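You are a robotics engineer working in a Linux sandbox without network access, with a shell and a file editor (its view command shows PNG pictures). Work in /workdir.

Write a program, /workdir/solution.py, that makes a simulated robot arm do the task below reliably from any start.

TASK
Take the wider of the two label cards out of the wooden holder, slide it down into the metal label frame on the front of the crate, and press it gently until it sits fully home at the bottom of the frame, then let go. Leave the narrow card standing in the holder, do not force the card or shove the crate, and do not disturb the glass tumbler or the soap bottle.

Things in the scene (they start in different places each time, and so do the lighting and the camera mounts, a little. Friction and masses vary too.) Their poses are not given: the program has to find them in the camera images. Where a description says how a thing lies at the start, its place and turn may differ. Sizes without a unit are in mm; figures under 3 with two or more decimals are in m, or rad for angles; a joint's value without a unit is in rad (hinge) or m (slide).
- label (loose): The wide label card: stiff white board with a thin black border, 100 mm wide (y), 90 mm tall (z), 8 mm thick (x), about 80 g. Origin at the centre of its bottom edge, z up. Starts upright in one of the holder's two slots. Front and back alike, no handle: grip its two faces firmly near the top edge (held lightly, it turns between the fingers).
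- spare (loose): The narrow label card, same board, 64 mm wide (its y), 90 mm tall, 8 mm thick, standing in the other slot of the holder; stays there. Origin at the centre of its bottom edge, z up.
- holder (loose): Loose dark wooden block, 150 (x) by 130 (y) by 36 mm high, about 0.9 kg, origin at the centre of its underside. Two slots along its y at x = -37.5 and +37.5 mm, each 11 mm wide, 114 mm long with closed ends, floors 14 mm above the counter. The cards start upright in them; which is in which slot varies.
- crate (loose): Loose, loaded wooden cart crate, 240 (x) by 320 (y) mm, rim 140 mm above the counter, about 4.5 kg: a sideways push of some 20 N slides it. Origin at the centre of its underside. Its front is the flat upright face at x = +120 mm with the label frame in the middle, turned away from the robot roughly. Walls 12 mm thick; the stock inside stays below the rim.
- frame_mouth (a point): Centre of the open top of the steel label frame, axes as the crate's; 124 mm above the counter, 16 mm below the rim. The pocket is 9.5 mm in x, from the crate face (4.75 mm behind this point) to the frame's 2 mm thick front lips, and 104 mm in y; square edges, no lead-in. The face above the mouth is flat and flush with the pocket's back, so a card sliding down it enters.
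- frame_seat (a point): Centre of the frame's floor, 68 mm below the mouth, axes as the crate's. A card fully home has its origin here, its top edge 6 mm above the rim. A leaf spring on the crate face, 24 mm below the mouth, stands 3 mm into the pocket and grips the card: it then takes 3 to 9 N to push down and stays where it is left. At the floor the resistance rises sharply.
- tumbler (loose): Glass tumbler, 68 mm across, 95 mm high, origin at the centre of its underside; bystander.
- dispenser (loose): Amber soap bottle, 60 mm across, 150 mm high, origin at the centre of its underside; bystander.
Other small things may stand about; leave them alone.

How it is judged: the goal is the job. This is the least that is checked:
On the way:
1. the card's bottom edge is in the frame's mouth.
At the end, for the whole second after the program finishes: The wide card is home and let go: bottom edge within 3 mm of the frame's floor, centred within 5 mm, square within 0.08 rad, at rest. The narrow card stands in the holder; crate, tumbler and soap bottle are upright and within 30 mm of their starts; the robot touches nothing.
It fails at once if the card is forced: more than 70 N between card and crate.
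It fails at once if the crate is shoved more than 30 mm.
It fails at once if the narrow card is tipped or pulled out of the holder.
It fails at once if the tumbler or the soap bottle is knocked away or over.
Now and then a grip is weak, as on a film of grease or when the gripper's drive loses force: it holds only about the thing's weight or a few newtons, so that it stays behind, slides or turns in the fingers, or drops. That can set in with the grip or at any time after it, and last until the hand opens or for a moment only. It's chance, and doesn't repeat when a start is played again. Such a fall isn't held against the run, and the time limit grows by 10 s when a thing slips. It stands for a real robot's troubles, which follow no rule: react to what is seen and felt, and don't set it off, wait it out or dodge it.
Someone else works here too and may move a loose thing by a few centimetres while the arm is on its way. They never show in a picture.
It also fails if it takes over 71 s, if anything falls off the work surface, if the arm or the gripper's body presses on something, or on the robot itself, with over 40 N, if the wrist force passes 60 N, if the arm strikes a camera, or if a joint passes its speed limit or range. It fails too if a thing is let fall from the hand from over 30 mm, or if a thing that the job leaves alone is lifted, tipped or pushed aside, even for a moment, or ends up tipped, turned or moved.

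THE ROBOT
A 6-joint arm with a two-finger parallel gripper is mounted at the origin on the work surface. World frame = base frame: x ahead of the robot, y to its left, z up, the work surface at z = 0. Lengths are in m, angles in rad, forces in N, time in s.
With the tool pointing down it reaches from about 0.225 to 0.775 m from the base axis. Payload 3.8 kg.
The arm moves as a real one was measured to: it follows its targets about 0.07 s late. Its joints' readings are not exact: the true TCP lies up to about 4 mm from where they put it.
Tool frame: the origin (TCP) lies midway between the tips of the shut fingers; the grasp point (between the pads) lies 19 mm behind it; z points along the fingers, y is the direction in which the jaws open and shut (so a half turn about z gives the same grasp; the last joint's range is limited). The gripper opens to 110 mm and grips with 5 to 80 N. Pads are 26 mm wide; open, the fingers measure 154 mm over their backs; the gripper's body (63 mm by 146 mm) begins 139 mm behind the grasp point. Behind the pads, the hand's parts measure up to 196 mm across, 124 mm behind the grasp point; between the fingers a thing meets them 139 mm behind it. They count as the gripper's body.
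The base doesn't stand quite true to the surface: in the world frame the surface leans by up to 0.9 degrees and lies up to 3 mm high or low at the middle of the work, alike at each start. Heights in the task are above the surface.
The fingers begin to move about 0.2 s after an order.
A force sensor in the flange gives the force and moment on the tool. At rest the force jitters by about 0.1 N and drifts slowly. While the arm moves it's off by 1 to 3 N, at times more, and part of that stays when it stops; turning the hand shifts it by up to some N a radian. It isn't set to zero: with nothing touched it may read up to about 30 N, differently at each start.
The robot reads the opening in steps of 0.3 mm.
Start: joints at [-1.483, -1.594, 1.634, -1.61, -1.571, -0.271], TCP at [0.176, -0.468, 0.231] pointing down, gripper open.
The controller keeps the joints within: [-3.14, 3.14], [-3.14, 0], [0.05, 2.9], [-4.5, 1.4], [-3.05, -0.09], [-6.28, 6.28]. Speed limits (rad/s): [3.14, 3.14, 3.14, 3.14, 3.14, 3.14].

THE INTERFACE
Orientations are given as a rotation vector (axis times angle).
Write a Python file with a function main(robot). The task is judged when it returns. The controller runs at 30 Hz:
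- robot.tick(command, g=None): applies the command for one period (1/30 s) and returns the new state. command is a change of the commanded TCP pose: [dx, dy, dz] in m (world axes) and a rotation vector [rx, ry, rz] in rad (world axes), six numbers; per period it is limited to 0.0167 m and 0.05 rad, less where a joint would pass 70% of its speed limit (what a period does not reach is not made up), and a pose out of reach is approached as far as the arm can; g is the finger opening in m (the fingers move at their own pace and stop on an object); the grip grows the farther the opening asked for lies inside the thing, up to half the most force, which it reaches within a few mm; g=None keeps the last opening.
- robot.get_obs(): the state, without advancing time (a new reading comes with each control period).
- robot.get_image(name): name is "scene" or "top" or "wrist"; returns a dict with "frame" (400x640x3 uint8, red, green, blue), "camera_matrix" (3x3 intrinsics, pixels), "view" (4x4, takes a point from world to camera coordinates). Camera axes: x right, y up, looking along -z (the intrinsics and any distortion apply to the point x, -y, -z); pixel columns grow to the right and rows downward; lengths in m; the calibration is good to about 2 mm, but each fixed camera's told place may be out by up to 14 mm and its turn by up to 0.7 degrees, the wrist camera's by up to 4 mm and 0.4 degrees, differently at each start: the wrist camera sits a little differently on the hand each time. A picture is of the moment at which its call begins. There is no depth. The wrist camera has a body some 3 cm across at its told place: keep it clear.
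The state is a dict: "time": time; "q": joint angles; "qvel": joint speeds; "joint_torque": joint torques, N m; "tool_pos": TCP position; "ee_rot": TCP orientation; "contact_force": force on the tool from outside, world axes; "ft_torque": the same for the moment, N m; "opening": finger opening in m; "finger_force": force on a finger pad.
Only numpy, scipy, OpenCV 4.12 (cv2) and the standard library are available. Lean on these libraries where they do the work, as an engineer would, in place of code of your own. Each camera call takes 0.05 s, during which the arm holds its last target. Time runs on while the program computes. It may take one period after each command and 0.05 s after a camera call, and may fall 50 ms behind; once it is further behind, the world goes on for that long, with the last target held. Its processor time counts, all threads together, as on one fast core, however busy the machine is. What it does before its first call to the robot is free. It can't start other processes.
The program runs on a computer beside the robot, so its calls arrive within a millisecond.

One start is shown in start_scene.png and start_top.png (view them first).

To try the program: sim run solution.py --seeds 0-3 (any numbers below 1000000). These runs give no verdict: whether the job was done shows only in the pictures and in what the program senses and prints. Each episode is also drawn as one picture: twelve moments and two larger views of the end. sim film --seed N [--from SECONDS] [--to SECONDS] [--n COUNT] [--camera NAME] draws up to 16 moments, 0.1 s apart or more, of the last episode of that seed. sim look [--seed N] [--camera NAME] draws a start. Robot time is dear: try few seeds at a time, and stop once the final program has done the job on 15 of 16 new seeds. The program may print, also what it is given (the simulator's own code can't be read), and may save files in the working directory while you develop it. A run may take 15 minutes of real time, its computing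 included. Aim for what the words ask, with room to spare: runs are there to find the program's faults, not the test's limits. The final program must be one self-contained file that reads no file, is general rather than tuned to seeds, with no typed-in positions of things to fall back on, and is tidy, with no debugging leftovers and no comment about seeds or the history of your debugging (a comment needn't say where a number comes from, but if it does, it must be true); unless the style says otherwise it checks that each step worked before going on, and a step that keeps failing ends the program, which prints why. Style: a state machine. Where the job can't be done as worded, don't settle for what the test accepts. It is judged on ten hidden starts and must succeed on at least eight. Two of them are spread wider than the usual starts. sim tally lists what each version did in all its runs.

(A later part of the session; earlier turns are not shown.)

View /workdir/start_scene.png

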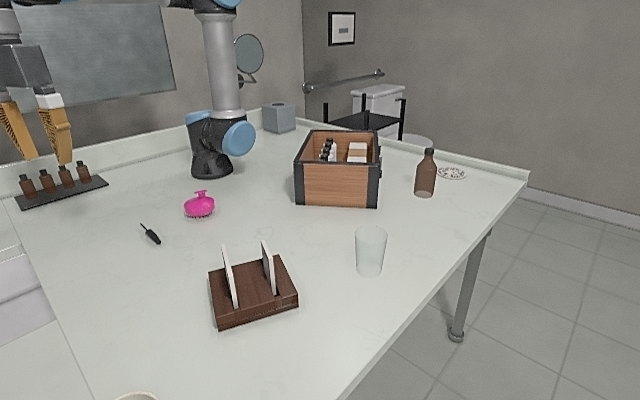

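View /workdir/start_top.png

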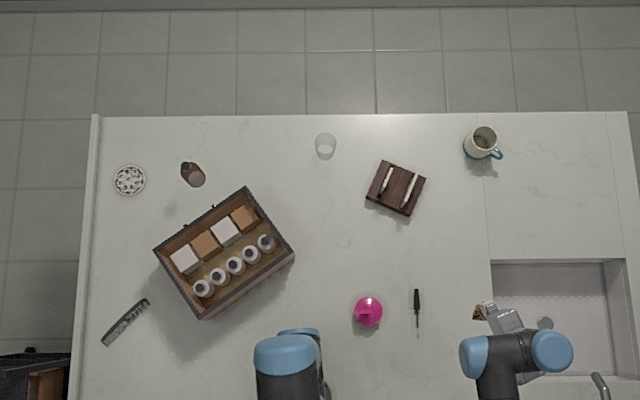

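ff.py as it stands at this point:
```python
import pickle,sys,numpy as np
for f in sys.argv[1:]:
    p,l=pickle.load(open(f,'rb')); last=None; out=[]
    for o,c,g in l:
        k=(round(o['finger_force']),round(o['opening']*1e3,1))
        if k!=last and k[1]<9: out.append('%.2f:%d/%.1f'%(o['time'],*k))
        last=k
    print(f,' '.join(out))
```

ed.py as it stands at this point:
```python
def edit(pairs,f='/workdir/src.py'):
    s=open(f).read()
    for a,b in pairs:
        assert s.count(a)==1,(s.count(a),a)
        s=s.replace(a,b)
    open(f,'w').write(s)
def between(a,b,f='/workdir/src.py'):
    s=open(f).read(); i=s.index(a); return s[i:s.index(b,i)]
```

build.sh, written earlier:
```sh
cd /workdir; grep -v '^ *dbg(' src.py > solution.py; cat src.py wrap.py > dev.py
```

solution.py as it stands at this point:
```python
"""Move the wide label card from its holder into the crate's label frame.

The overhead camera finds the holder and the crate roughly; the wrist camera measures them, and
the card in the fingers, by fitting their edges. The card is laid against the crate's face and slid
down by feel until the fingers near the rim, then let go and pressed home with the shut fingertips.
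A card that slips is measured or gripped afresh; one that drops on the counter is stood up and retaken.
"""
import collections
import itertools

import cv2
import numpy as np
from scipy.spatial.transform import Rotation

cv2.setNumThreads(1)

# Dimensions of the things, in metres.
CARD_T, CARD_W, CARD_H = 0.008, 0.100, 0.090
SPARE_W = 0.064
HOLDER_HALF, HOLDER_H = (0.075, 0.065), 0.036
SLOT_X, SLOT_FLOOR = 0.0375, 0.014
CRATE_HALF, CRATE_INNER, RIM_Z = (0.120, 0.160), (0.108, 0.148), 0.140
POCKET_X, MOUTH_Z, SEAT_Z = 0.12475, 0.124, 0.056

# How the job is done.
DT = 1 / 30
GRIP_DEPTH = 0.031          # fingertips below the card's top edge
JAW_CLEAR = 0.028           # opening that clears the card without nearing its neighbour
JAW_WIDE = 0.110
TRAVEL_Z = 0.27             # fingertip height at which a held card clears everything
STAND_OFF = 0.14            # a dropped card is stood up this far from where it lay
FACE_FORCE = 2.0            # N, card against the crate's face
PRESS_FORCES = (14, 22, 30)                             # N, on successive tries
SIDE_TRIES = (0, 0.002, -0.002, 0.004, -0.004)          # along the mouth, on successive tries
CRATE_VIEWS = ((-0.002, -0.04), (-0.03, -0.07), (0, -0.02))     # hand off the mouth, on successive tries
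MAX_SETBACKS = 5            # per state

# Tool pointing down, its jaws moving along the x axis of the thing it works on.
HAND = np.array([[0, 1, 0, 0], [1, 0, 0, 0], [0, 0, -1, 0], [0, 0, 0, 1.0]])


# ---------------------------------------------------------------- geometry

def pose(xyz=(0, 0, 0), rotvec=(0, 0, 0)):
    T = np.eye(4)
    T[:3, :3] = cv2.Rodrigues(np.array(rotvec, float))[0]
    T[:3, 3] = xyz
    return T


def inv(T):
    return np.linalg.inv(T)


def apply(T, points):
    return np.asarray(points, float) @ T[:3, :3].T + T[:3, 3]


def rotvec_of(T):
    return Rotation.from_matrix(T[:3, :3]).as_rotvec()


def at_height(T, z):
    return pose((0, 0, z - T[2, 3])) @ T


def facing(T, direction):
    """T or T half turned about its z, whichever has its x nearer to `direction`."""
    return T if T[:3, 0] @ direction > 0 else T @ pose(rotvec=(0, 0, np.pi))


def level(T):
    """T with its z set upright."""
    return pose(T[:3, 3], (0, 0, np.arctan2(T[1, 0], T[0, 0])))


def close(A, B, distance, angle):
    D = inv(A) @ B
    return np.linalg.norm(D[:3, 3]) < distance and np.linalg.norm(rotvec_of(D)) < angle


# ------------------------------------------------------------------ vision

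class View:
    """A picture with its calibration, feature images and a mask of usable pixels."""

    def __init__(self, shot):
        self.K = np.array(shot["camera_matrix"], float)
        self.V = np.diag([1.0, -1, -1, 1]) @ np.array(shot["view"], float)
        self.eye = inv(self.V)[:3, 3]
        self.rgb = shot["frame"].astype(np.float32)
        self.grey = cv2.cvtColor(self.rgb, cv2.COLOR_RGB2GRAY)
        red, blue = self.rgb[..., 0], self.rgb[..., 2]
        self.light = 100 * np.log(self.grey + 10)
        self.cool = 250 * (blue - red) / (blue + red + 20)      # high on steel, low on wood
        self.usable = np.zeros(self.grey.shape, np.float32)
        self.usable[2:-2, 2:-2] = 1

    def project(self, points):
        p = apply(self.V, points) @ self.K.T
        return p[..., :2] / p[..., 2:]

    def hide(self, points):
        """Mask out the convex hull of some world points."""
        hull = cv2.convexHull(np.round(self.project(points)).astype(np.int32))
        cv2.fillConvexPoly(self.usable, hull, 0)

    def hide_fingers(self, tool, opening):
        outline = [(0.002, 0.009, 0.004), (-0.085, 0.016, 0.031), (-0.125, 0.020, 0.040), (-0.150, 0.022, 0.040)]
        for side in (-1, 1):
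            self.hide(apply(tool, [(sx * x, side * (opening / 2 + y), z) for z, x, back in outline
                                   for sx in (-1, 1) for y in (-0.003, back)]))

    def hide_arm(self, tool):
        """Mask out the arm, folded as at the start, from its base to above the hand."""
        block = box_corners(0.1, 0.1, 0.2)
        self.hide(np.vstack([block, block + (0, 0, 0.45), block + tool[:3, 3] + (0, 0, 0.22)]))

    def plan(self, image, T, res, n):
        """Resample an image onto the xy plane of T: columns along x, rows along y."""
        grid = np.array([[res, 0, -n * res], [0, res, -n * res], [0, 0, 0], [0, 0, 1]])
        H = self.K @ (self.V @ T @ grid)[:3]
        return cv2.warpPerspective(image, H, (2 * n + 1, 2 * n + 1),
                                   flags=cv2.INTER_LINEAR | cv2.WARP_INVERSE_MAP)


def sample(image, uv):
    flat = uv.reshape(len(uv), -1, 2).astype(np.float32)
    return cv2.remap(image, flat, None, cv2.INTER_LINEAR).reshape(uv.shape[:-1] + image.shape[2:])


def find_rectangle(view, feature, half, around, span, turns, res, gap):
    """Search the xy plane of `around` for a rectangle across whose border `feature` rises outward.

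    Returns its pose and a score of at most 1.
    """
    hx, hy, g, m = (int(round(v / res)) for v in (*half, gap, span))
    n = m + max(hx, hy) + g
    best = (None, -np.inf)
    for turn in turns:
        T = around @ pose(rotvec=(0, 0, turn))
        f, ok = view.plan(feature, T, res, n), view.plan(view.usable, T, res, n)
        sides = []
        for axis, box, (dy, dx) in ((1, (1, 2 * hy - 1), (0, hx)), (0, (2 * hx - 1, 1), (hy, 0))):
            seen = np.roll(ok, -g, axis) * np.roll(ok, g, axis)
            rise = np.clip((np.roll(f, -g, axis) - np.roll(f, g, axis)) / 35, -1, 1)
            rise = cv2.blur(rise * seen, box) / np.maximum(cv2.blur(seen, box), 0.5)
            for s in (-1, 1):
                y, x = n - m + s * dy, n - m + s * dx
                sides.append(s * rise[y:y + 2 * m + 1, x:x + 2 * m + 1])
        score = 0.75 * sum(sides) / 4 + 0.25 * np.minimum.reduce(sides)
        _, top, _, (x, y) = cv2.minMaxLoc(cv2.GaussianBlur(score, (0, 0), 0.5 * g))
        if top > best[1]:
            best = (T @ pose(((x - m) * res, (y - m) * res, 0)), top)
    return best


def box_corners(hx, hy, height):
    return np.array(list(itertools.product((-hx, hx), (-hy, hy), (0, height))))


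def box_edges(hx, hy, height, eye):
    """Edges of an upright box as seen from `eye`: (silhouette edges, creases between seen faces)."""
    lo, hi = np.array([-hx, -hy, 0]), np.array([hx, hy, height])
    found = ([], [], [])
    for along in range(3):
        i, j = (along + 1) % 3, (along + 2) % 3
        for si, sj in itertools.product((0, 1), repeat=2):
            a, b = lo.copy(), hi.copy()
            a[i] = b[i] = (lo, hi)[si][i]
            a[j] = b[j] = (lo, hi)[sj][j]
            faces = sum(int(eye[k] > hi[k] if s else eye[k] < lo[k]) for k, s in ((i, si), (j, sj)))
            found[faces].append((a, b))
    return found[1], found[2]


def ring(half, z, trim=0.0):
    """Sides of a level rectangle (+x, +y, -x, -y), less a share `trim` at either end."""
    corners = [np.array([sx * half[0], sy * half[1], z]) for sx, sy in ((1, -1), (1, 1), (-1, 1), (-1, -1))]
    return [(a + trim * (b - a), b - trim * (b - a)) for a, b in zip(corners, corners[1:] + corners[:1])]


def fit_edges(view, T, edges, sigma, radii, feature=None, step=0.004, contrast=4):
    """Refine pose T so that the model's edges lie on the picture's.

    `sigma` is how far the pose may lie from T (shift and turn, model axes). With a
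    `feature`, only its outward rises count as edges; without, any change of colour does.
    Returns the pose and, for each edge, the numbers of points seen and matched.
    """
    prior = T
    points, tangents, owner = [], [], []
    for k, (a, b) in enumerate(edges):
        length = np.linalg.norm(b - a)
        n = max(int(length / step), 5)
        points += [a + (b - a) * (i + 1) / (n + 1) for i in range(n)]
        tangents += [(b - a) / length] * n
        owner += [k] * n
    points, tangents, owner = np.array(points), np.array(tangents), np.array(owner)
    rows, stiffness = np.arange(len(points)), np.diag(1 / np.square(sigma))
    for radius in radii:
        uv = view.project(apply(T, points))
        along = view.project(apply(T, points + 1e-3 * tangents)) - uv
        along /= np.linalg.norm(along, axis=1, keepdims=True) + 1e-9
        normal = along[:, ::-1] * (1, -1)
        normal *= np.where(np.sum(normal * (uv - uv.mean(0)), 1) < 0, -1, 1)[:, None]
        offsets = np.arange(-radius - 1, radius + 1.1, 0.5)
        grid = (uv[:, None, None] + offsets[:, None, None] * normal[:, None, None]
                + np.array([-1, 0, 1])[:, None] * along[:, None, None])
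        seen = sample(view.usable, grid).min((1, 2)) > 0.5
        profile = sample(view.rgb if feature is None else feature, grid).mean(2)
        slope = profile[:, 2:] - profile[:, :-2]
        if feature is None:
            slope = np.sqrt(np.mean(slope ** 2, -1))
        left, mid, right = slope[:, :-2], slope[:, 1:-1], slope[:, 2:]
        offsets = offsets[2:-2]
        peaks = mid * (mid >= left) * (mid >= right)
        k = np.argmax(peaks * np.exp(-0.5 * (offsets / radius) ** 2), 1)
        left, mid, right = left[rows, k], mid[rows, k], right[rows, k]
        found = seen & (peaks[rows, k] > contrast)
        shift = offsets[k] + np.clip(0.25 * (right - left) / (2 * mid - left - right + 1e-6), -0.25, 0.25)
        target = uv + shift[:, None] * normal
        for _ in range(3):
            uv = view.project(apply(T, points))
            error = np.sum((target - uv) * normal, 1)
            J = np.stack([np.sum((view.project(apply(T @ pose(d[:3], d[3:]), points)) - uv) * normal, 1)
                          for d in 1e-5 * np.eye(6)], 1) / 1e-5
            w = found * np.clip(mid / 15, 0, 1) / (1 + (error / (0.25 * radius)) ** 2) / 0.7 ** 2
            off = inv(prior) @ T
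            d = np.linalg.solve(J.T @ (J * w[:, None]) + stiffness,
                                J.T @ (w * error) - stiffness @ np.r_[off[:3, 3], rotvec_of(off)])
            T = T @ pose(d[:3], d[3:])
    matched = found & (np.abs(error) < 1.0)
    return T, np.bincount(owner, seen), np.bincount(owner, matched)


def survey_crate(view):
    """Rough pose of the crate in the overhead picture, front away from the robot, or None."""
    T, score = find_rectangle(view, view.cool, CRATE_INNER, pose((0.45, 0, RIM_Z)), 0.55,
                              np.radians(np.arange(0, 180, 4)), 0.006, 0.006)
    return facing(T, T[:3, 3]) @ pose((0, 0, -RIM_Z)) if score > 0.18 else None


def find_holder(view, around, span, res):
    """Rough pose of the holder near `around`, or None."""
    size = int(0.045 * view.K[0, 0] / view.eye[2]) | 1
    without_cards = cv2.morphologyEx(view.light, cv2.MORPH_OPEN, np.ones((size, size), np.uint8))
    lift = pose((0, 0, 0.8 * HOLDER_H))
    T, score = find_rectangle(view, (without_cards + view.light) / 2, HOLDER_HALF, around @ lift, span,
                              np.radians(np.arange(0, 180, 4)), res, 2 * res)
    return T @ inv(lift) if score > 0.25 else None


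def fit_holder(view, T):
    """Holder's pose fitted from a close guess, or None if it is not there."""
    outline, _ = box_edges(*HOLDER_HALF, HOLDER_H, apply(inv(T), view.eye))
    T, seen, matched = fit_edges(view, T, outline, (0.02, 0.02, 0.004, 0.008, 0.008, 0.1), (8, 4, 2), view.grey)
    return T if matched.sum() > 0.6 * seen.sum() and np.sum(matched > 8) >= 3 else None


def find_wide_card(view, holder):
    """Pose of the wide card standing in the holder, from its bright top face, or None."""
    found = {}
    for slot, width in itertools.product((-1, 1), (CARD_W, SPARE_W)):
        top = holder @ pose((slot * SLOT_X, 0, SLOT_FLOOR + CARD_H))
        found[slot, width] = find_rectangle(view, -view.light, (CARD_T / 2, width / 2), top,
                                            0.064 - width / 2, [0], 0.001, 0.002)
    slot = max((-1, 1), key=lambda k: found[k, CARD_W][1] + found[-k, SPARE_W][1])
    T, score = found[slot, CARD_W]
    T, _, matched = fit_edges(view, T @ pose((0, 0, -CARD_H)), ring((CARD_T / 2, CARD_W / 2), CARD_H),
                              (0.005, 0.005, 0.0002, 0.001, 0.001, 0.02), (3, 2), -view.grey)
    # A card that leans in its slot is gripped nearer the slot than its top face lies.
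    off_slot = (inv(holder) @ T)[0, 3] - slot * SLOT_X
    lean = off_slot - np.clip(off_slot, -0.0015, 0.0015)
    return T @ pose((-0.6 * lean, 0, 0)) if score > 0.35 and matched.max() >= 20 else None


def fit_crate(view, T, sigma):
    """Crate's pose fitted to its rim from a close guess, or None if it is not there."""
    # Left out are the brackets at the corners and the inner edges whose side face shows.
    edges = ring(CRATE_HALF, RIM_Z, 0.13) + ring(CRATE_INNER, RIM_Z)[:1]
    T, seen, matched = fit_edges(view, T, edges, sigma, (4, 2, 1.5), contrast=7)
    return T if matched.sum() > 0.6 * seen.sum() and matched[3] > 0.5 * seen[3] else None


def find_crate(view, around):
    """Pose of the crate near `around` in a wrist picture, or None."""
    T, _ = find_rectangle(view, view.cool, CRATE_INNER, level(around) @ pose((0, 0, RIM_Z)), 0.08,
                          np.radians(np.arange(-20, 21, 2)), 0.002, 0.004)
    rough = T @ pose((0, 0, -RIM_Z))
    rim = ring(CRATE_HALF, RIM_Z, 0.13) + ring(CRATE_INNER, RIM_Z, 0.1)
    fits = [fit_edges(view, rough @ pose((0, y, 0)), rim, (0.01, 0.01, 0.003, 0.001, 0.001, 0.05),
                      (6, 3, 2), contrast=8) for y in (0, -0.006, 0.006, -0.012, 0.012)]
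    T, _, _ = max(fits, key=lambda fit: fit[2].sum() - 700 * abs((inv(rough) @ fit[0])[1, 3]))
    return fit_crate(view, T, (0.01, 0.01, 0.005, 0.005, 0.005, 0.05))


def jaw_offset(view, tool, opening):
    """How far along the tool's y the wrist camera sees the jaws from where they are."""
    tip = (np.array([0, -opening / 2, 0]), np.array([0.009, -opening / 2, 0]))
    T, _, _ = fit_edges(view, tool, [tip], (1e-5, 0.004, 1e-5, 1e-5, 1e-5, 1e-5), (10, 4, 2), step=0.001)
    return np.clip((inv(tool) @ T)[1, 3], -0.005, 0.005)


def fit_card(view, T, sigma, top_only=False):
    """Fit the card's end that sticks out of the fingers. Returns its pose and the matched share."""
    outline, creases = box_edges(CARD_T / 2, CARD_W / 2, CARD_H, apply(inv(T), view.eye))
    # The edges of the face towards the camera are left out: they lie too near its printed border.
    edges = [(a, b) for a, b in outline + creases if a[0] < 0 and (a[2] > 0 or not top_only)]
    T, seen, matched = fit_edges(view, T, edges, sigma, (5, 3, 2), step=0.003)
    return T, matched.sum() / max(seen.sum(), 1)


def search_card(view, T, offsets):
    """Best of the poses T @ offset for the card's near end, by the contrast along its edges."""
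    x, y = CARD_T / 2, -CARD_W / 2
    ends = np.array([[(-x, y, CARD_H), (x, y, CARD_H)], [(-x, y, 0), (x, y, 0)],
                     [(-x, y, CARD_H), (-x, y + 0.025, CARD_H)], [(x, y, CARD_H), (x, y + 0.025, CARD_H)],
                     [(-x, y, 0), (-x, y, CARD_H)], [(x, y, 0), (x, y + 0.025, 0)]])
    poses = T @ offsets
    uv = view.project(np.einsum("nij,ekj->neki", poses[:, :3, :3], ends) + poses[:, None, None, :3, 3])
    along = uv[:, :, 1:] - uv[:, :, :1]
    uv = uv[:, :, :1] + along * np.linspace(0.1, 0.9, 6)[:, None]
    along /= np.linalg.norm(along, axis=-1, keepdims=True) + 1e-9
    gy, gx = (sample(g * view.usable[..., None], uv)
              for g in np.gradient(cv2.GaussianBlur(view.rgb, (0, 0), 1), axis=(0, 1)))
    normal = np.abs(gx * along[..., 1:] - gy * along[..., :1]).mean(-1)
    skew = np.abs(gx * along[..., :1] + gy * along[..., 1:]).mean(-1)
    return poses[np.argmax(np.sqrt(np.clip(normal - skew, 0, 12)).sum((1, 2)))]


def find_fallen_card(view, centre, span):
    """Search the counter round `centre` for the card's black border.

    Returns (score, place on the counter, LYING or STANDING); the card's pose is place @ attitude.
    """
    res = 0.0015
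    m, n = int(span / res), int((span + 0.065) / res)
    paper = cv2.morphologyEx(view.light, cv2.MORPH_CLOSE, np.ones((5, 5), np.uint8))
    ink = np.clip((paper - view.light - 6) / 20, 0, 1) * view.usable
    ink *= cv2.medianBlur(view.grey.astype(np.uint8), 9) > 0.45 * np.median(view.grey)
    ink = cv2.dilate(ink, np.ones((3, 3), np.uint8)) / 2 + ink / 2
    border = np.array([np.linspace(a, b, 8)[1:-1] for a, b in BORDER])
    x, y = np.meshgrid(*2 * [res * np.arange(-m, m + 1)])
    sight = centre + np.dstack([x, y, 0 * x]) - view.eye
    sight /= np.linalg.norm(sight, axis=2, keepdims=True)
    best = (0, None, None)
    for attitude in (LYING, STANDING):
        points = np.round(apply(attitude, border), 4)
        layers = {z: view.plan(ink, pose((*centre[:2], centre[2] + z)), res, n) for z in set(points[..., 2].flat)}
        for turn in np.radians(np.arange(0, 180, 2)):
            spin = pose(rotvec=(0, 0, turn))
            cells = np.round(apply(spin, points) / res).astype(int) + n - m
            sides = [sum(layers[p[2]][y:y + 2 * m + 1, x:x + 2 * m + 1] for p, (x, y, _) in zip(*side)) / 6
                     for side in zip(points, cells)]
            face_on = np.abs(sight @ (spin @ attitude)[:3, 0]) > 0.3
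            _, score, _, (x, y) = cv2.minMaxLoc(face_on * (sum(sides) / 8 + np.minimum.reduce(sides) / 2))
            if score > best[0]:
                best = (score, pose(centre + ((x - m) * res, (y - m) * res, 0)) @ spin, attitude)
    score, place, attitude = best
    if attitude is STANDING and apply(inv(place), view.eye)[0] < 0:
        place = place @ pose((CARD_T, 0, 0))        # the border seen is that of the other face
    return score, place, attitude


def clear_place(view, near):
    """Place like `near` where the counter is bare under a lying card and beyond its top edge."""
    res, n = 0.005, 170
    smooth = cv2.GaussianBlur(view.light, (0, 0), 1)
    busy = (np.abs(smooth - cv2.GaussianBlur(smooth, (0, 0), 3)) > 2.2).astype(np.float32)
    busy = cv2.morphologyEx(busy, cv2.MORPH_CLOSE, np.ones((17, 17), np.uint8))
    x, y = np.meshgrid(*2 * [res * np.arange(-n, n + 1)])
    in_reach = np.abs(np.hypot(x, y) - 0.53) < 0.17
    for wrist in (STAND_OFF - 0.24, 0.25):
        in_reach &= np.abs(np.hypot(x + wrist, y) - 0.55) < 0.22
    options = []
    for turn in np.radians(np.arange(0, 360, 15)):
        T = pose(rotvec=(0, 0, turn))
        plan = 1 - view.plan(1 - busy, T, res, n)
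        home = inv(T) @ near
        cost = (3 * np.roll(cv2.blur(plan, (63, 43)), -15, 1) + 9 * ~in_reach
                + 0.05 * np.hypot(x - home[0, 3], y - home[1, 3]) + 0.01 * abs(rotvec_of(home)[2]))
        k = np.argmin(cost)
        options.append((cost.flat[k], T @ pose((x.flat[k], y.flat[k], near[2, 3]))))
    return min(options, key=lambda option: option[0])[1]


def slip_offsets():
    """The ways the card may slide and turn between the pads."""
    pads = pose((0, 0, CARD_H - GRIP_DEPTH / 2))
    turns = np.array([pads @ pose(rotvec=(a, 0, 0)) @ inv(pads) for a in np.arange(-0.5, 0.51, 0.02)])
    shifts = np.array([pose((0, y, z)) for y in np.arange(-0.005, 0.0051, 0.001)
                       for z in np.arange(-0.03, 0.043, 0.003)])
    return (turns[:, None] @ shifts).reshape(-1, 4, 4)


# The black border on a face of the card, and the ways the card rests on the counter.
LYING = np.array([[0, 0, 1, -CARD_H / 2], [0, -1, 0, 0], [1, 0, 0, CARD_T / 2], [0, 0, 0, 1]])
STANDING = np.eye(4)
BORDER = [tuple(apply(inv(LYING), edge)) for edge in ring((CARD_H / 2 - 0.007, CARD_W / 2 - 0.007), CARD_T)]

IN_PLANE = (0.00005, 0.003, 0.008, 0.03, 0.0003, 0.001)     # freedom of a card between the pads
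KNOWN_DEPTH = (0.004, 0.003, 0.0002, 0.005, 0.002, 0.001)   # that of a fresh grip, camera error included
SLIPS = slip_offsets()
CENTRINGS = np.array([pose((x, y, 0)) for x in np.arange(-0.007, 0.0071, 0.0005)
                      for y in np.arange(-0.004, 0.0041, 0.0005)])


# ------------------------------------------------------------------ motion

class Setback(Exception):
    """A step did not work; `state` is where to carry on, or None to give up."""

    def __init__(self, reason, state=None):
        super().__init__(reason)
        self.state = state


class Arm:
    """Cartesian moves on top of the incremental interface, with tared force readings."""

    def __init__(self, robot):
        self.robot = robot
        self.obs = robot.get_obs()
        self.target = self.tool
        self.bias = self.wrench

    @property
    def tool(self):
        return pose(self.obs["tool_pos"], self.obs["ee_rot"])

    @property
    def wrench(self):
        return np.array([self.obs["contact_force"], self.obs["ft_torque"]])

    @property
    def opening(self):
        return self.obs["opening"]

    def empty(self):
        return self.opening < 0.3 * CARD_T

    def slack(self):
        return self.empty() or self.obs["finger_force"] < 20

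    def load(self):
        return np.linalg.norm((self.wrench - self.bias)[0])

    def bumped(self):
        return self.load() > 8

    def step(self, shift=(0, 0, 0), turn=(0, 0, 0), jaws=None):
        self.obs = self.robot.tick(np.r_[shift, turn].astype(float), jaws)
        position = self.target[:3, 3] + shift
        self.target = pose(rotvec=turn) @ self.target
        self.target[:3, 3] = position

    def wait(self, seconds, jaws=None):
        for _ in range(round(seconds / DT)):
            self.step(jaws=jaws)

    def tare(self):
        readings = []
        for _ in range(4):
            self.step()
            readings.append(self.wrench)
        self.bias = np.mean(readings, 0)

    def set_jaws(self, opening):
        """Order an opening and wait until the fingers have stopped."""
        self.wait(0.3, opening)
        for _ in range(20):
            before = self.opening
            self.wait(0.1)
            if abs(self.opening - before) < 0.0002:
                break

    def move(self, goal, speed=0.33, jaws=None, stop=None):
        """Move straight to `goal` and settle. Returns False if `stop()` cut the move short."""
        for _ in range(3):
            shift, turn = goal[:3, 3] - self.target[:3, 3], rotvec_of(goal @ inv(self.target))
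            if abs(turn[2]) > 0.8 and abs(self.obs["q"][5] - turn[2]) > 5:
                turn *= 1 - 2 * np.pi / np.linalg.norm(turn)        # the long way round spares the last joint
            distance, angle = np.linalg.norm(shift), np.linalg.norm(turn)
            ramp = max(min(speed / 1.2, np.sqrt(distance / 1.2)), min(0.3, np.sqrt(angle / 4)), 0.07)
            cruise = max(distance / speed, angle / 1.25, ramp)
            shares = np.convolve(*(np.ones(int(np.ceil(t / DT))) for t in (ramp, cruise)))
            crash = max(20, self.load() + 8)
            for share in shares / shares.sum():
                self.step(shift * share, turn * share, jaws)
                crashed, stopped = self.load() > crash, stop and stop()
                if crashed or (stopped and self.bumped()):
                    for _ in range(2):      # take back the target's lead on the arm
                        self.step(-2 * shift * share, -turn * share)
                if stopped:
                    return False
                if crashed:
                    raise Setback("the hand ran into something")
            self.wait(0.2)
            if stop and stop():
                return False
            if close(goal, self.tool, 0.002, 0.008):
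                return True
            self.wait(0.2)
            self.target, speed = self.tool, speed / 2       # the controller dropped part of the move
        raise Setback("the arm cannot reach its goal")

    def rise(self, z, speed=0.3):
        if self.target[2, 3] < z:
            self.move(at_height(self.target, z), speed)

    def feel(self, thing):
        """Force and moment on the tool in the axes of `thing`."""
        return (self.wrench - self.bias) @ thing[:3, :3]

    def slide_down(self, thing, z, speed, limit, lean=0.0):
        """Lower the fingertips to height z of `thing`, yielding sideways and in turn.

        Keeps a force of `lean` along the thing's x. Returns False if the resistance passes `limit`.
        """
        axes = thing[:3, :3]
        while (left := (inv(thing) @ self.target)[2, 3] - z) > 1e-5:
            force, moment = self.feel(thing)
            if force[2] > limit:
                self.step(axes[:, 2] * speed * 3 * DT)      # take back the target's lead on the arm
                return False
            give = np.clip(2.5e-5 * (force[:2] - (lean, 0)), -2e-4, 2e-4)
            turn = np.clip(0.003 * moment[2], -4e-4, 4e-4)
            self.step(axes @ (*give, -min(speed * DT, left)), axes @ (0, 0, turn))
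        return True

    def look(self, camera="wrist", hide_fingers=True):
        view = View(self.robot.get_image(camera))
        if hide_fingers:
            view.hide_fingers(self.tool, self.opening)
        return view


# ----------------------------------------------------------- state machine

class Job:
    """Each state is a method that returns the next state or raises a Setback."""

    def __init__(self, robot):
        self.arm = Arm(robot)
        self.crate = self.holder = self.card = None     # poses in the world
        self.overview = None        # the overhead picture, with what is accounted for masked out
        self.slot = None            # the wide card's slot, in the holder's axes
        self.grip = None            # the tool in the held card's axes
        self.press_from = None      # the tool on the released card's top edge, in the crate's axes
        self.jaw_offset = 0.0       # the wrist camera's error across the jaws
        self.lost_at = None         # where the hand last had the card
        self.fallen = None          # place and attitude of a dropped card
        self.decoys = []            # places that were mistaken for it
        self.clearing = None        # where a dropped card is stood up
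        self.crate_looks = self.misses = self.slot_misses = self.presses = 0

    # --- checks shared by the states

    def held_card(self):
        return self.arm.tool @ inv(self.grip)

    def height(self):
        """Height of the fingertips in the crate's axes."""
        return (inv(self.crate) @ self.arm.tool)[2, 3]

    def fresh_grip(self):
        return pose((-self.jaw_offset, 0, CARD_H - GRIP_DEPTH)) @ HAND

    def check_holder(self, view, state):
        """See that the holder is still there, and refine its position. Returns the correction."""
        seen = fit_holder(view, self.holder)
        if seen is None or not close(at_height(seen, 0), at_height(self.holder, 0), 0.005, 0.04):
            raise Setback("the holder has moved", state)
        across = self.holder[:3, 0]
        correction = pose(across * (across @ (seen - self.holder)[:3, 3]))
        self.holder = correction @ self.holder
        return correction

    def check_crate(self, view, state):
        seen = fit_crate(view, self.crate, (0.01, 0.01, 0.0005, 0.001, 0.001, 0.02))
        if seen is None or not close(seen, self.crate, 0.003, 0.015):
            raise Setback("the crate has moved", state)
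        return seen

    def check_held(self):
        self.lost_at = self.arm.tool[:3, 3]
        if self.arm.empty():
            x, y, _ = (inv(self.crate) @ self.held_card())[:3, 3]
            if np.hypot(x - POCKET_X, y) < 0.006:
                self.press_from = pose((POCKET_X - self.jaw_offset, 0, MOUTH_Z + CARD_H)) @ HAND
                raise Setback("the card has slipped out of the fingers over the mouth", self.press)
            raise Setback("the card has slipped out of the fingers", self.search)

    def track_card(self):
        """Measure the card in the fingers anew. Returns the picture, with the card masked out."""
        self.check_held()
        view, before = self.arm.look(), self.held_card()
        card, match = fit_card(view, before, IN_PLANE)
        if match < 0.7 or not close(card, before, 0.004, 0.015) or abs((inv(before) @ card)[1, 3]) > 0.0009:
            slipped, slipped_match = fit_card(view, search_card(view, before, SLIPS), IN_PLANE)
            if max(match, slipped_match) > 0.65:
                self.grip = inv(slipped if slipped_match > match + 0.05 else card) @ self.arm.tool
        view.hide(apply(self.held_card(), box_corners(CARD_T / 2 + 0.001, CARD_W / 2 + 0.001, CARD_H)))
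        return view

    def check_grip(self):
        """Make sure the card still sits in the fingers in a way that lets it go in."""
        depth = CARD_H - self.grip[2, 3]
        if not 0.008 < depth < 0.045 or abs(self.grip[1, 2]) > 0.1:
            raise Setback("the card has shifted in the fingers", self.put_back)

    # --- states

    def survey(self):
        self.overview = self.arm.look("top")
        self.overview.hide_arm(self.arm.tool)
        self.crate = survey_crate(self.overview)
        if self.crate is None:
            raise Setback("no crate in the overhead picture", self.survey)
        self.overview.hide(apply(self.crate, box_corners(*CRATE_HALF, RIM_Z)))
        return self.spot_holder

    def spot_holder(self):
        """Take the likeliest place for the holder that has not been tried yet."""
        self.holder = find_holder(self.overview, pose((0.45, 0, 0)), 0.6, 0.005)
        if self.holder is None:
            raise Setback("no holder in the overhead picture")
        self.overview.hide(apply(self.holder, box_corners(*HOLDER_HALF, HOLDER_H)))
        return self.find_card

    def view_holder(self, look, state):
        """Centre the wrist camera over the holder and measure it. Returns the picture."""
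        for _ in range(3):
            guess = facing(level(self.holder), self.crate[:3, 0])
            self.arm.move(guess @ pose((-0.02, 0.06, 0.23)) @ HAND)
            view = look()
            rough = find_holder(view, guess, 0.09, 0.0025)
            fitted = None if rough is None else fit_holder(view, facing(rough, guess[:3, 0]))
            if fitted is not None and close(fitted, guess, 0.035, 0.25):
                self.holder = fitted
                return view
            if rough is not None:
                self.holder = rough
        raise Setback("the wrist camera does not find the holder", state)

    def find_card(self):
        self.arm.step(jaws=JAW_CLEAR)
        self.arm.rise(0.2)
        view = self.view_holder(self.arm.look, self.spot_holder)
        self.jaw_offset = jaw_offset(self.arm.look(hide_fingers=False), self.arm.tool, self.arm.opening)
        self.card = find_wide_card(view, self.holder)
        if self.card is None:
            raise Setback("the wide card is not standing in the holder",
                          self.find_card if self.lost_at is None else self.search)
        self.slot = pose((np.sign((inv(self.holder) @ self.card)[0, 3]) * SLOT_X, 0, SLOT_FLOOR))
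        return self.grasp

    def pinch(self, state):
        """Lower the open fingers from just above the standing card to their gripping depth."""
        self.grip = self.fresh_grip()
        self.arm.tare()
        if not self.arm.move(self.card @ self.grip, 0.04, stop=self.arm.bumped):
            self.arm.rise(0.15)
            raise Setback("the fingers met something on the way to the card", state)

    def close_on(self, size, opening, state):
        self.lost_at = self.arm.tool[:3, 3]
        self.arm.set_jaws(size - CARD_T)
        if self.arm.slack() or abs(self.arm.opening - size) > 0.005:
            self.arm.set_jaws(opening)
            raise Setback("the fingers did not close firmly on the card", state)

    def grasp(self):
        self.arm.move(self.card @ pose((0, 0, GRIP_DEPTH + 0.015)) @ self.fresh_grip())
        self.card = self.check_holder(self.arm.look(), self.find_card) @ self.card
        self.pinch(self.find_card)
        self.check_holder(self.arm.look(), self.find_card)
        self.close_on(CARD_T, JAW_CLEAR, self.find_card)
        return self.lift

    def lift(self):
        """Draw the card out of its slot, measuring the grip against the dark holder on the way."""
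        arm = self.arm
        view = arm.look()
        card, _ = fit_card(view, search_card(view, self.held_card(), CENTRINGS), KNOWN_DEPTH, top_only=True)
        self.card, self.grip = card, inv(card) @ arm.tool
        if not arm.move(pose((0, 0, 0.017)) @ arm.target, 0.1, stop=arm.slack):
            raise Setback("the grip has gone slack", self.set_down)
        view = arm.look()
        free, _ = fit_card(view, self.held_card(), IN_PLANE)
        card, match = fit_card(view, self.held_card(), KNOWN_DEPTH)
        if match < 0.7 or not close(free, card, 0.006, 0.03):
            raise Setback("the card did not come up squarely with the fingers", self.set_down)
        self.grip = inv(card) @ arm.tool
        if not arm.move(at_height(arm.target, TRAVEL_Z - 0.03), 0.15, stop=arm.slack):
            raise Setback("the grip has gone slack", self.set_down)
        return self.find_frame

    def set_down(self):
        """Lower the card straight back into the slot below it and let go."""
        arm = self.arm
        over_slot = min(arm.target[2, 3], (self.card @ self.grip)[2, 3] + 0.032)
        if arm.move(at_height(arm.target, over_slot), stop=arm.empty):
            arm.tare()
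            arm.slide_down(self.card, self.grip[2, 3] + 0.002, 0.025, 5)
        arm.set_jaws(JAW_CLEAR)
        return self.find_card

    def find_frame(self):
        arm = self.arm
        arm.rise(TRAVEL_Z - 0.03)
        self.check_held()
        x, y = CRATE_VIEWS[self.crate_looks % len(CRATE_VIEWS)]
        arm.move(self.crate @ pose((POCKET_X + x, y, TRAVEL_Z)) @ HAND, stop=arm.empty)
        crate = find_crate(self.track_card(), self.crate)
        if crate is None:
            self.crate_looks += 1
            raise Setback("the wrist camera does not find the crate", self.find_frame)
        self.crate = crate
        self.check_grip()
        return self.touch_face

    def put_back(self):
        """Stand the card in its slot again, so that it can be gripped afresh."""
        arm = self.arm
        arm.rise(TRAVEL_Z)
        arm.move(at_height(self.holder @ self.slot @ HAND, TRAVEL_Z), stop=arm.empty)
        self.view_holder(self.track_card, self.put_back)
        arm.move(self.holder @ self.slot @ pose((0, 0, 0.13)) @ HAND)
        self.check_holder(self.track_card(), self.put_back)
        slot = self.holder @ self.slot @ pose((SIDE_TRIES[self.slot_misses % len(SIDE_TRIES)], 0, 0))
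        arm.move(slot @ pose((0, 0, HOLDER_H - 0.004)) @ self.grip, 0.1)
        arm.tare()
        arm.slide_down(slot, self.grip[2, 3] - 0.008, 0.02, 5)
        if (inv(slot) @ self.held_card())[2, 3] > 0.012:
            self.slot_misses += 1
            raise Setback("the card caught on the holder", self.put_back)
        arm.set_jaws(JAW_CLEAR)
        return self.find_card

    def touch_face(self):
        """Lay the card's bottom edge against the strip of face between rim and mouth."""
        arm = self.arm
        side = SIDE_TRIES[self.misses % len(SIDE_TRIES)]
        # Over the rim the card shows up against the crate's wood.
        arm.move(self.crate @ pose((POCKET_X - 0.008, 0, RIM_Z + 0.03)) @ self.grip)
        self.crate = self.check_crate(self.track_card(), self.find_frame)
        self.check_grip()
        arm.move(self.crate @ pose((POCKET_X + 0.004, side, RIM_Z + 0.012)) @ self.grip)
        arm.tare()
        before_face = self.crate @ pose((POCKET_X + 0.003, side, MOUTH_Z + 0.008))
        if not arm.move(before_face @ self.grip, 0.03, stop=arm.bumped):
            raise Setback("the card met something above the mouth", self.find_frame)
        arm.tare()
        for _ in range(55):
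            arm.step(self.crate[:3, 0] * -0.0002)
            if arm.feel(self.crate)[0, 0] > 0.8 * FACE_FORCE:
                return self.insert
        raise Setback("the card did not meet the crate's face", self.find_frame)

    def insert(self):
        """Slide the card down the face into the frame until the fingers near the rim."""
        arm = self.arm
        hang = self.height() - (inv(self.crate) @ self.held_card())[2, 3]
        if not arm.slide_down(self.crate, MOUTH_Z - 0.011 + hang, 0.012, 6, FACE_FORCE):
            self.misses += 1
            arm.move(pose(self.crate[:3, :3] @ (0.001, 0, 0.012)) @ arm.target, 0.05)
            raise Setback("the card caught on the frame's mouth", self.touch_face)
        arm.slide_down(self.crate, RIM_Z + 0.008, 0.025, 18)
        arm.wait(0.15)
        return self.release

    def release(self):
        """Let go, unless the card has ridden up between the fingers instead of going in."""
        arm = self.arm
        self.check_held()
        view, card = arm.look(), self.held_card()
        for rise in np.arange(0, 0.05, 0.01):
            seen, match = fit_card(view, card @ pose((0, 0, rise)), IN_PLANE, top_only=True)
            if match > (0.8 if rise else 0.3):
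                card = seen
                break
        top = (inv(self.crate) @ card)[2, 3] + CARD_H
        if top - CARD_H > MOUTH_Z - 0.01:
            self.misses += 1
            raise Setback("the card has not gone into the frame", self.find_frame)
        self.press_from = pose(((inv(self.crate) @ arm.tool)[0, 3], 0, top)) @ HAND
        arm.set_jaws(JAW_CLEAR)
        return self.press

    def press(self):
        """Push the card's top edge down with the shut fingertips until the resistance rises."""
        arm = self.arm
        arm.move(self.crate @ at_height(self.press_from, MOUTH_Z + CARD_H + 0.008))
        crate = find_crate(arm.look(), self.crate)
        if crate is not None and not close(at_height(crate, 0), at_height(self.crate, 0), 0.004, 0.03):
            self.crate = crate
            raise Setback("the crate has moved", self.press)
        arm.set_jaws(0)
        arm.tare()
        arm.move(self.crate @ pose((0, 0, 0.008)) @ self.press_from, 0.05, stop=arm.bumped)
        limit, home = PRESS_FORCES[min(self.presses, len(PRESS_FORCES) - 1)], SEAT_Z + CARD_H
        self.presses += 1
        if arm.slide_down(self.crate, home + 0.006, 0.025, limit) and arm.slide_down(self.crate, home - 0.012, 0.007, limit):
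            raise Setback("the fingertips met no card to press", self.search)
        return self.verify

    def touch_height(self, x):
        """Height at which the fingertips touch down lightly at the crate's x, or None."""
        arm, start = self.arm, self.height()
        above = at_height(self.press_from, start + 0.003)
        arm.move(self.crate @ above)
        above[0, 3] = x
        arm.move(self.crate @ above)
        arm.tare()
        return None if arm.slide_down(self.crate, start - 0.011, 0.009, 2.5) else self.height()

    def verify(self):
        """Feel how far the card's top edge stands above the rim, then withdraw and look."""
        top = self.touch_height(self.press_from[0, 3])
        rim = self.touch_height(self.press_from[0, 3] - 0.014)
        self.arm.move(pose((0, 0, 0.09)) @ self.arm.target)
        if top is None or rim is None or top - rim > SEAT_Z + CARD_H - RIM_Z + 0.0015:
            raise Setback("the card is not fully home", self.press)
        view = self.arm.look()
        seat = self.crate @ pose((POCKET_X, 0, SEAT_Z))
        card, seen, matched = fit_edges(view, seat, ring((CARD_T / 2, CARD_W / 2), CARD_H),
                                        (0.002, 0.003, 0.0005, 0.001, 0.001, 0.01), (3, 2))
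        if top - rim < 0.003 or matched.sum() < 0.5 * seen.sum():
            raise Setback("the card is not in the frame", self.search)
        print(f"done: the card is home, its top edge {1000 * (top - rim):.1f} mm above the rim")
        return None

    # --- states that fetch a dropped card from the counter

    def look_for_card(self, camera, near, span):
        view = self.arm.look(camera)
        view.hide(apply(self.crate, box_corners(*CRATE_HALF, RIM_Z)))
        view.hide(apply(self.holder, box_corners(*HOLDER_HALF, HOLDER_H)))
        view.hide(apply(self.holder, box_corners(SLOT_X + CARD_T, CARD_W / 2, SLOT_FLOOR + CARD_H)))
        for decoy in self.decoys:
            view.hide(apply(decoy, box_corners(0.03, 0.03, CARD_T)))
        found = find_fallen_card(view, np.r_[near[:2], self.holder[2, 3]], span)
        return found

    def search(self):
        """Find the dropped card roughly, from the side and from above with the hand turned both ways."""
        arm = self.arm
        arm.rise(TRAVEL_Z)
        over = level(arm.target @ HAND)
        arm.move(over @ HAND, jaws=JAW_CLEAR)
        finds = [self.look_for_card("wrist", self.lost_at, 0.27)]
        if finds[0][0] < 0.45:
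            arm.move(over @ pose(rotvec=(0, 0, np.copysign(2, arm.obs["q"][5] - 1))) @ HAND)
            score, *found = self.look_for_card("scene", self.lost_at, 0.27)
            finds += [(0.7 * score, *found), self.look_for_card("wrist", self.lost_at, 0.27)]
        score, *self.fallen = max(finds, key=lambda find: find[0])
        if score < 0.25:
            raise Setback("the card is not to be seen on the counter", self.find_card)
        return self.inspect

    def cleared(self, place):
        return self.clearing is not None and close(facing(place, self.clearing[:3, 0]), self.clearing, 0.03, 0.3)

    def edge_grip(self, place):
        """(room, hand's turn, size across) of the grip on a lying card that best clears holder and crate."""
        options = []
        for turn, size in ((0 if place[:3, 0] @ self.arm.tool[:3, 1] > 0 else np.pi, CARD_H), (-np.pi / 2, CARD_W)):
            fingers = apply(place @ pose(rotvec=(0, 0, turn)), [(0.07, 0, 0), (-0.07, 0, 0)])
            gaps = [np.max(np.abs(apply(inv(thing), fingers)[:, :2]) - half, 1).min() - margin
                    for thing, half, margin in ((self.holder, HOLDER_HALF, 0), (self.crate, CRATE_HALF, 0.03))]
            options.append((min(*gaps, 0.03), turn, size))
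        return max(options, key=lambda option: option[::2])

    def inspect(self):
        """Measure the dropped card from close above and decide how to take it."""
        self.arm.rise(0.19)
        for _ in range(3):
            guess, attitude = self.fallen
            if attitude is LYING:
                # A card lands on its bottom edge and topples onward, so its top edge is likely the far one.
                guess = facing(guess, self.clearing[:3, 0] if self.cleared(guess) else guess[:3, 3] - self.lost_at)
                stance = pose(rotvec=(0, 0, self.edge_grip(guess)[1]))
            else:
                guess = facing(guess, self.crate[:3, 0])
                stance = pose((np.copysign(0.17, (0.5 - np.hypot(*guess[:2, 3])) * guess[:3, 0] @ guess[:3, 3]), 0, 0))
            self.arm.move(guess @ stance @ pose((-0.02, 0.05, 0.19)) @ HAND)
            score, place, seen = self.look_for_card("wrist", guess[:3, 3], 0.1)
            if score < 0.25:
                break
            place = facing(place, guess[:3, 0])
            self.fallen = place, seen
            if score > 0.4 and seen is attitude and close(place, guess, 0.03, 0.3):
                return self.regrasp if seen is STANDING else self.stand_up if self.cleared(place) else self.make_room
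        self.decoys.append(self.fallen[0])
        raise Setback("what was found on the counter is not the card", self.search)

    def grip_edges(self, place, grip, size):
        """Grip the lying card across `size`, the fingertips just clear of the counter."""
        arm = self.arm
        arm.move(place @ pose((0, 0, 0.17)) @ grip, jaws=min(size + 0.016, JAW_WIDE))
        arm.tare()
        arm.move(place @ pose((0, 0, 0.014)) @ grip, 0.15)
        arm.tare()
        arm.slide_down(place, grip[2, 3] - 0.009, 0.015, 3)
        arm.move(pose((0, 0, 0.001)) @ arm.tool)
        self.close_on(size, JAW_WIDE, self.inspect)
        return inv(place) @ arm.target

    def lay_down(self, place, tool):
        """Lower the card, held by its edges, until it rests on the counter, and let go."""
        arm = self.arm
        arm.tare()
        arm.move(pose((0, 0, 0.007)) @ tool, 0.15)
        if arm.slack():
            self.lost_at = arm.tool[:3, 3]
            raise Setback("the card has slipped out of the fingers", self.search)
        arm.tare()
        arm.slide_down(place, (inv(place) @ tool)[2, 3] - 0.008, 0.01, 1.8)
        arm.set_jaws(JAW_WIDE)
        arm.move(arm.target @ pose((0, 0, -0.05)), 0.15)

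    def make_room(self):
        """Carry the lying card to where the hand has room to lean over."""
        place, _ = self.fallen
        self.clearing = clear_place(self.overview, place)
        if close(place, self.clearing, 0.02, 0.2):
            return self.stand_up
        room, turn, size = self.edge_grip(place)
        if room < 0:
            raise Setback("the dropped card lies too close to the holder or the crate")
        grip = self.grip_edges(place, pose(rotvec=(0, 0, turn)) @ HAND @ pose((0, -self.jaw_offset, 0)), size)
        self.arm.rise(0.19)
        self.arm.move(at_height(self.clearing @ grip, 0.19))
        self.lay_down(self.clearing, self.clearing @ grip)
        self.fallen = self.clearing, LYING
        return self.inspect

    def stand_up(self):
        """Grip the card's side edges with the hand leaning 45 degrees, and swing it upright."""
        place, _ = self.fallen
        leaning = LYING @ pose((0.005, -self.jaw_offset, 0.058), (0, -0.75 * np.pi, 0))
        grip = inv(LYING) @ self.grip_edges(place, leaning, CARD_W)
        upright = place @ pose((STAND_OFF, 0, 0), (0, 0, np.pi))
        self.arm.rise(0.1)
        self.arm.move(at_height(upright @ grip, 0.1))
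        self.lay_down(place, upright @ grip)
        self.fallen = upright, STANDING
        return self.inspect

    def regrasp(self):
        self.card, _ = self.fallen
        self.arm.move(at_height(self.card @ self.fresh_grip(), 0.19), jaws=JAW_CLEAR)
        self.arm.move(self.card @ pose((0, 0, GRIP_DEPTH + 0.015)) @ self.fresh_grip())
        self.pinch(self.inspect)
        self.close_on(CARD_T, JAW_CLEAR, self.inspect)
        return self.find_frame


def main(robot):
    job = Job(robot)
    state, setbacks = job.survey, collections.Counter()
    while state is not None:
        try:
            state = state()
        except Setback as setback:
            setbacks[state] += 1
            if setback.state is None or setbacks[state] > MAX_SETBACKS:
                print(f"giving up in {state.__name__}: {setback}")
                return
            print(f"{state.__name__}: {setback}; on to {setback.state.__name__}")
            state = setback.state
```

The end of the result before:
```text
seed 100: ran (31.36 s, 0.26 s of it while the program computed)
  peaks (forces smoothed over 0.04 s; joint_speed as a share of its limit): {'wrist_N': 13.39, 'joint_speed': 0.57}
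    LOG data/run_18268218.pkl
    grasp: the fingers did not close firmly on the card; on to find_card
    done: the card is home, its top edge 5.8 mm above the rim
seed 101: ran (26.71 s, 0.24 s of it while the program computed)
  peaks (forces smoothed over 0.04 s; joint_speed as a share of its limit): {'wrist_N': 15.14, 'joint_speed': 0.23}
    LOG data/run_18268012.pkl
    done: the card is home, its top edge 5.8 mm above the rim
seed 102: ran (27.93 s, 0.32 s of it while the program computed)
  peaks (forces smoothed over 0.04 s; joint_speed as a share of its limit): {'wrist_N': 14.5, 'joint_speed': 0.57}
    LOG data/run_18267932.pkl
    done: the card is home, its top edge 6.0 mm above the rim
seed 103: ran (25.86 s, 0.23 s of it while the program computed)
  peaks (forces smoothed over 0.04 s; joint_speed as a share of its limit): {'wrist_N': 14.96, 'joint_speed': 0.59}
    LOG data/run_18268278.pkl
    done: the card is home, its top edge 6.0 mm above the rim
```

```bash
cd /workdir; python3 ff.py data/run_18268218.pkl | cut -c1-160; python3 - <<'E'
from ed import *
vh=between("    def view_holder","    def find_card"); pc=between("    def pinch","    def grasp"); th=between("    def touch_height","    def verify")
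ce=between("    def cleared","    def inspect"); ge=between("    def grip_edges","    def make_room")
edit([(vh,""),(pc,""),(th,""),(ce,""),(ge,"")])
edit([
("    # --- checks shared by the states","    # --- checks and steps that the states share"),
("    # --- states\n",vh+pc+th+"    # --- states\n"),
("    # --- states that fetch a dropped card from the counter\n","    # --- steps for a dropped card\n"),
("    def search(self):",ce+ge+"    # --- states that fetch a dropped card from the counter\n\n    def search(self):"),
(between("        found = find_fallen_card(","\n    def search"),"        return find_fallen_card(view, np.r_[near[:2], self.holder[2, 3]], span)\n"),
('''        if arm.slide_down(self.crate, home + 0.006, 0.025, limit) and arm.slide_down(self.crate, home - 0.012, 0.007, limit):''',
'''        if (arm.slide_down(self.crate, home + 0.007, 0.025, limit)
                and arm.slide_down(self.crate, home - 0.013, 0.007, limit)):'''),
(between('        """Feel how far','        print(f"done'),'''        """Feel how far the card's top edge stands above the rim, and withdraw."""
        top = self.touch_height(self.press_from[0, 3])
        rim = self.touch_height(self.press_from[0, 3] - 0.014)
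        self.arm.move(pose((0, 0, 0.09)) @ self.arm.target)
        dbg('heights', top, rim)
        if top is None or rim is None or not -0.003 < top - rim - (SEAT_Z + CARD_H - RIM_Z) < 0.0015:
            raise Setback("the card is not fully home", self.press if self.presses < len(PRESS_FORCES) else None)
        self.arm.set_jaws(JAW_CLEAR)
'''),
('''0.012, 6, FACE_FORCE):
''','''0.012, 6, FACE_FORCE):
            self.check_held()
'''),
('''            arm.step(self.crate[:3, 0] * -0.0002)
''','''            self.check_held()
            arm.step(self.crate[:3, 0] * -0.0002)
'''),
("pose((0.45, 0, RIM_Z)), 0.55","pose((MID_REACH, 0, RIM_Z)), 0.55"),
("pose((0.45, 0, 0)), 0.6","pose((MID_REACH, 0, 0)), 0.6"),
("GRIP_DEPTH = 0.031 ","MID_REACH = 0.45            # centre of the overhead search, which spans the whole reach\nGRIP_DEPTH = 0.031 "),
("    def survey(self):\n",'    def survey(self):\n        """Find the crate roughly in the overhead picture."""\n'),
("    def find_card(self):\n",'    def find_card(self):\n        """Measure the holder from above and tell the wide card from the narrow one."""\n'),
("    def grasp(self):\n",'    def grasp(self):\n        """Grip the card\'s faces near its top edge."""\n'),
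("    def find_frame(self):\n",'    def find_frame(self):\n        """Carry the card over the crate\'s front and measure the crate."""\n'),
("    def regrasp(self):\n",'    def regrasp(self):\n        """Grip the card that stands on the counter."""\n'),
("    def close_on(self, size, opening, state):\n",'    def close_on(self, size, opening, state):\n        """Close the fingers across `size` of the card; open them again unless the grip is firm."""\n'),
])
E
sh build.sh; cat > t10.py <<'E'
import pickle,glob
from solution import *
rng=np.random.default_rng(0);bad=n=0
for f in sorted(glob.glob('data/run_182*'))+sorted(glob.glob('data/run_8852*')):
    p,l=pickle.load(open(f,'rb'))
    def V(x):
        v=View(x[2]);t=pose(x[1]['tool_pos'],x[1]['ee_rot']);v.hide_fingers(t,x[1]['opening']);return v,t
    v,t=V(p[0]);v.hide_arm(t);C=survey_crate(v);v.hide(apply(C,box_corners(*CRATE_HALF,RIM_Z)));H=find_holder(v,pose((.45,0,0)),.6,.005)
    v,t=V(p[1]);H=fit_holder(v,find_holder(v,H,.09,.0025))
    vh=next(V(x)[0] for x in p if .1<x[1]['tool_pos'][2]<.14)
    held=[x for x in p if x[1]['opening']<.01 and x[1]['tool_pos'][2]>.2]
    C=find_crate(V(held[0])[0],C);vc=V(held[1])[0]
    for k in range(41):
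        a=rng.choice([rng.uniform(0,6.28),np.pi/2*rng.integers(4)]);r=rng.uniform(.01,.05)*(k>0);D=pose((r*np.cos(a),r*np.sin(a),0))
        s=fit_holder(vh,H@D);h=s is not None and close(at_height(s,0),at_height(H@D,0),.005,.04)
        s=fit_crate(vc,C@D,(0.01, 0.01, 0.0005, 0.001, 0.001, 0.02));c=s is not None and close(s,C@D,.003,.015)
        n+=2
        if (h,c)!=(k==0,k==0): print(f,D[:2,3].round(3),h,c)
print(n)
E
python3 t10.py; grep -n "dbg\|seed" solution.py; awk 'length>120' solution.py
```

```text
data/run_18268218.pkl 4.71:30/7.1 4.74:40/6.0 4.91:23/6.7 4.94:18/7.1 4.97:17/7.1 10.24:25/7.1 10.28:40/5.7 21.61:0/6.7 21.64:0/3.4 21.68:0/1.7 21.71:0/0.7 21.7
data/run_18267932.pkl [0.   0.01] False True
data/run_18267932.pkl [0.   0.03] False True
data/run_18267932.pkl [0.    0.013] True True
data/run_18268012.pkl [ 0.011 -0.01 ] True False
data/run_18268012.pkl [0.016 0.   ] True True
data/run_18268012.pkl [0.012 0.   ] True True
data/run_18268012.pkl [0.013 0.001] True False
data/run_18268012.pkl [ 0.017 -0.001] True True
data/run_18268012.pkl [ 0.01  -0.012] True False
data/run_18268012.pkl [0.017 0.   ] True True
data/run_18268012.pkl [0.    0.018] False True
data/run_18268012.pkl [-0.    -0.015] True False
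data/run_18268012.pkl [0.018 0.   ] True True
data/run_18268218.pkl [0. 0.] True False
data/run_18268218.pkl [0.013 0.   ] False True
data/run_18268218.pkl [0.019 0.   ] False True
data/run_18268218.pkl [-0.     0.011] False True
data/run_18268278.pkl [0.019 0.013] False True
data/run_18268278.pkl [0.    0.014] False True
data/run_18268278.pkl [0.    0.033] False True
data/run_18268278.pkl [-0.    -0.012] True False
data/run_18268278.pkl [0.019 0.   ] True True
data/run_88521376.pkl [0.013 0.   ] False True
data/run_88521376.pkl [0.   0.02] False True
data/run_88521376.pkl [0.017 0.001] False True
data/run_88521376.pkl [0.013 0.03 ] False True
data/run_88521376.pkl [0.017 0.021] False True
data/run_88521376.pkl [0.   0.02] False True
data/run_88521376.pkl [0.    0.016] True True
data/run_88521376.pkl [0.    0.021] False True
data/run_88521376.pkl [0.011 0.   ] False True
data/run_88521376.pkl [-0.013  0.013] True False
data/run_88521376.pkl [-0.015  0.   ] True False
data/run_88521574.pkl [-0.011  0.   ] True False
data/run_88521574.pkl [0.016 0.036] False True
data/run_88521574.pkl [-0.019 -0.003] True False
data/run_88521574.pkl [0.    0.017] True True
data/run_88521574.pkl [-0.016  0.015] True False
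data/run_88521574.pkl [0.    0.028] False True
data/run_88521574.pkl [ 0.012 -0.004] True False
data/run_88521574.pkl [0.    0.019] False True
data/run_88521574.pkl [0.016 0.023] False True
data/run_88521574.pkl [-0.018  0.   ] True False
data/run_88521574.pkl [-0.015  0.   ] True False
data/run_88521575.pkl [-0.    -0.018] True False
data/run_88521575.pkl [0.016 0.001] True True
data/run_88521575.pkl [0.    0.011] False True
data/run_88521575.pkl [0.022 0.   ] True False
data/run_88521608.pkl [0.    0.031] False True
data/run_88521608.pkl [0.019 0.011] False True
data/run_88521608.pkl [0.017 0.   ] True True
data/run_88521608.pkl [0.    0.032] False True
data/run_88521608.pkl [0.    0.014] True True
656
```

```bash
cd /workdir; python3 - <<'E'
from ed import *
edit([
("        seen = fit_holder(view, self.holder)\n","        rough = find_holder(view, level(self.holder), 0.07, 0.0025)\n        seen = None if rough is None else fit_holder(view, facing(rough, self.holder[:3, 0]))\n"),
(between("    def check_crate","    def check_held"),'''    def check_crate(self, view, state):
        """See that the crate is still there. Returns its pose as now measured."""
        seen = find_crate(view, self.crate)
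        if seen is None or moved(seen, self.crate):
            raise Setback("the crate has moved", state)
        return seen

'''),
("seen is None or not close(at_height(seen, 0), at_height(self.holder, 0), 0.005, 0.04)","seen is None or moved(seen, self.holder)"),
("not close(at_height(crate, 0), at_height(self.crate, 0), 0.004, 0.03)","moved(crate, self.crate)"),
("\n\n# ------------------------------------------------------------------ vision",'''

def moved(A, B):
    """Whether two measured poses of a thing on the counter differ by more than their errors."""
    return not close(at_height(A, 0), at_height(B, 0), 0.005, 0.04)


# ------------------------------------------------------------------ vision'''),
])
s=open('t10.py').read()
s=s.replace("s=fit_holder(vh,H@D);","s=find_holder(vh,level(H@D),.07,.0025);s=None if s is None else fit_holder(vh,facing(s,H[:3,0]));")
s=s.replace("s=fit_crate(vc,C@D,(0.01, 0.01, 0.0005, 0.001, 0.001, 0.02));c=s is not None and close(s,C@D,.003,.015)","s=find_crate(vc,C@D);c=s is not None and not moved(s,C@D)\n        if k==0: print(f,C[:3,3].round(4),None if s is None else ((inv(C)@s)[:3,3]*1e3).round(1),[((inv(H)@fit_holder(u,facing(find_holder(u,level(H),.07,.0025),H[:3,0])))[:2,3]*1e3).round(1) for u in (vh,vl)])")
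s=s.replace("    held=","    vl=next(V(x)[0] for x in p if x[1]['tool_pos'][2]<.1)\n    held=").replace("range(41)","range(16)").replace("run_8852*","run_885*")
s=s.replace(";return v,t","\n        if x[1]['opening']<.01: v.hide(apply(t@inv(pose((0,0,.059))@HAND),box_corners(.007,.051,.09)))\n        return v,t")
open('t10.py','w').write(s)
E
sh build.sh; python3 t10.py
```

```text
data/run_18267932.pkl [ 0.528   0.0742 -0.0011] [-0.2  0.3 -0.2] [array([-3.8,  1.3]), array([-4.3,  0.7])]
data/run_18268012.pkl [0.4704 0.1032 0.0044] [-0.1  0.2 -0.2] [array([1.2, 2.2]), array([1.3, 0.1])]
data/run_18268218.pkl [0.4166 0.1656 0.0039] [-0.7  0.6 -0.3] [array([1.3, 1.7]), array([1.6, 1.6])]
data/run_18268278.pkl [0.5416 0.0077 0.0028] [-0.2  0.3 -0.4] [array([0.6, 2.5]), array([0.6, 3.2])]
data/run_88521376.pkl [0.4537 0.157  0.0039] [-0.3  0.1 -0.3] [array([-0. , -2.5]), array([ 0.1, -3.4])]
data/run_88521574.pkl [ 0.4273 -0.0462  0.0054] [-0.4  0.  -0.5] [array([-1.5,  0.1]), array([-2. ,  0.3])]
data/run_88521575.pkl [0.562  0.1979 0.0043] [0.3 0.4 0.5] [array([ 0.9, -0.3]), array([ 1.4, -0.7])]
data/run_88521608.pkl [0.5085 0.0505 0.0017] [0.2 0.3 0.2] [array([-0.6, -1.9]), array([-0.6, -2.8])]
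data/run_88546705.pkl [0.5579 0.0553 0.0019] [-0.4  0.3 -0.3] [array([ 0.4, -0.7]), array([-10.2, -11.5])]
data/run_88546961.pkl [ 0.5822  0.1345 -0.003 ] [-0.2  0.2  0.1] [array([0.7, 1.2]), array([0.9, 1.1])]
320
```

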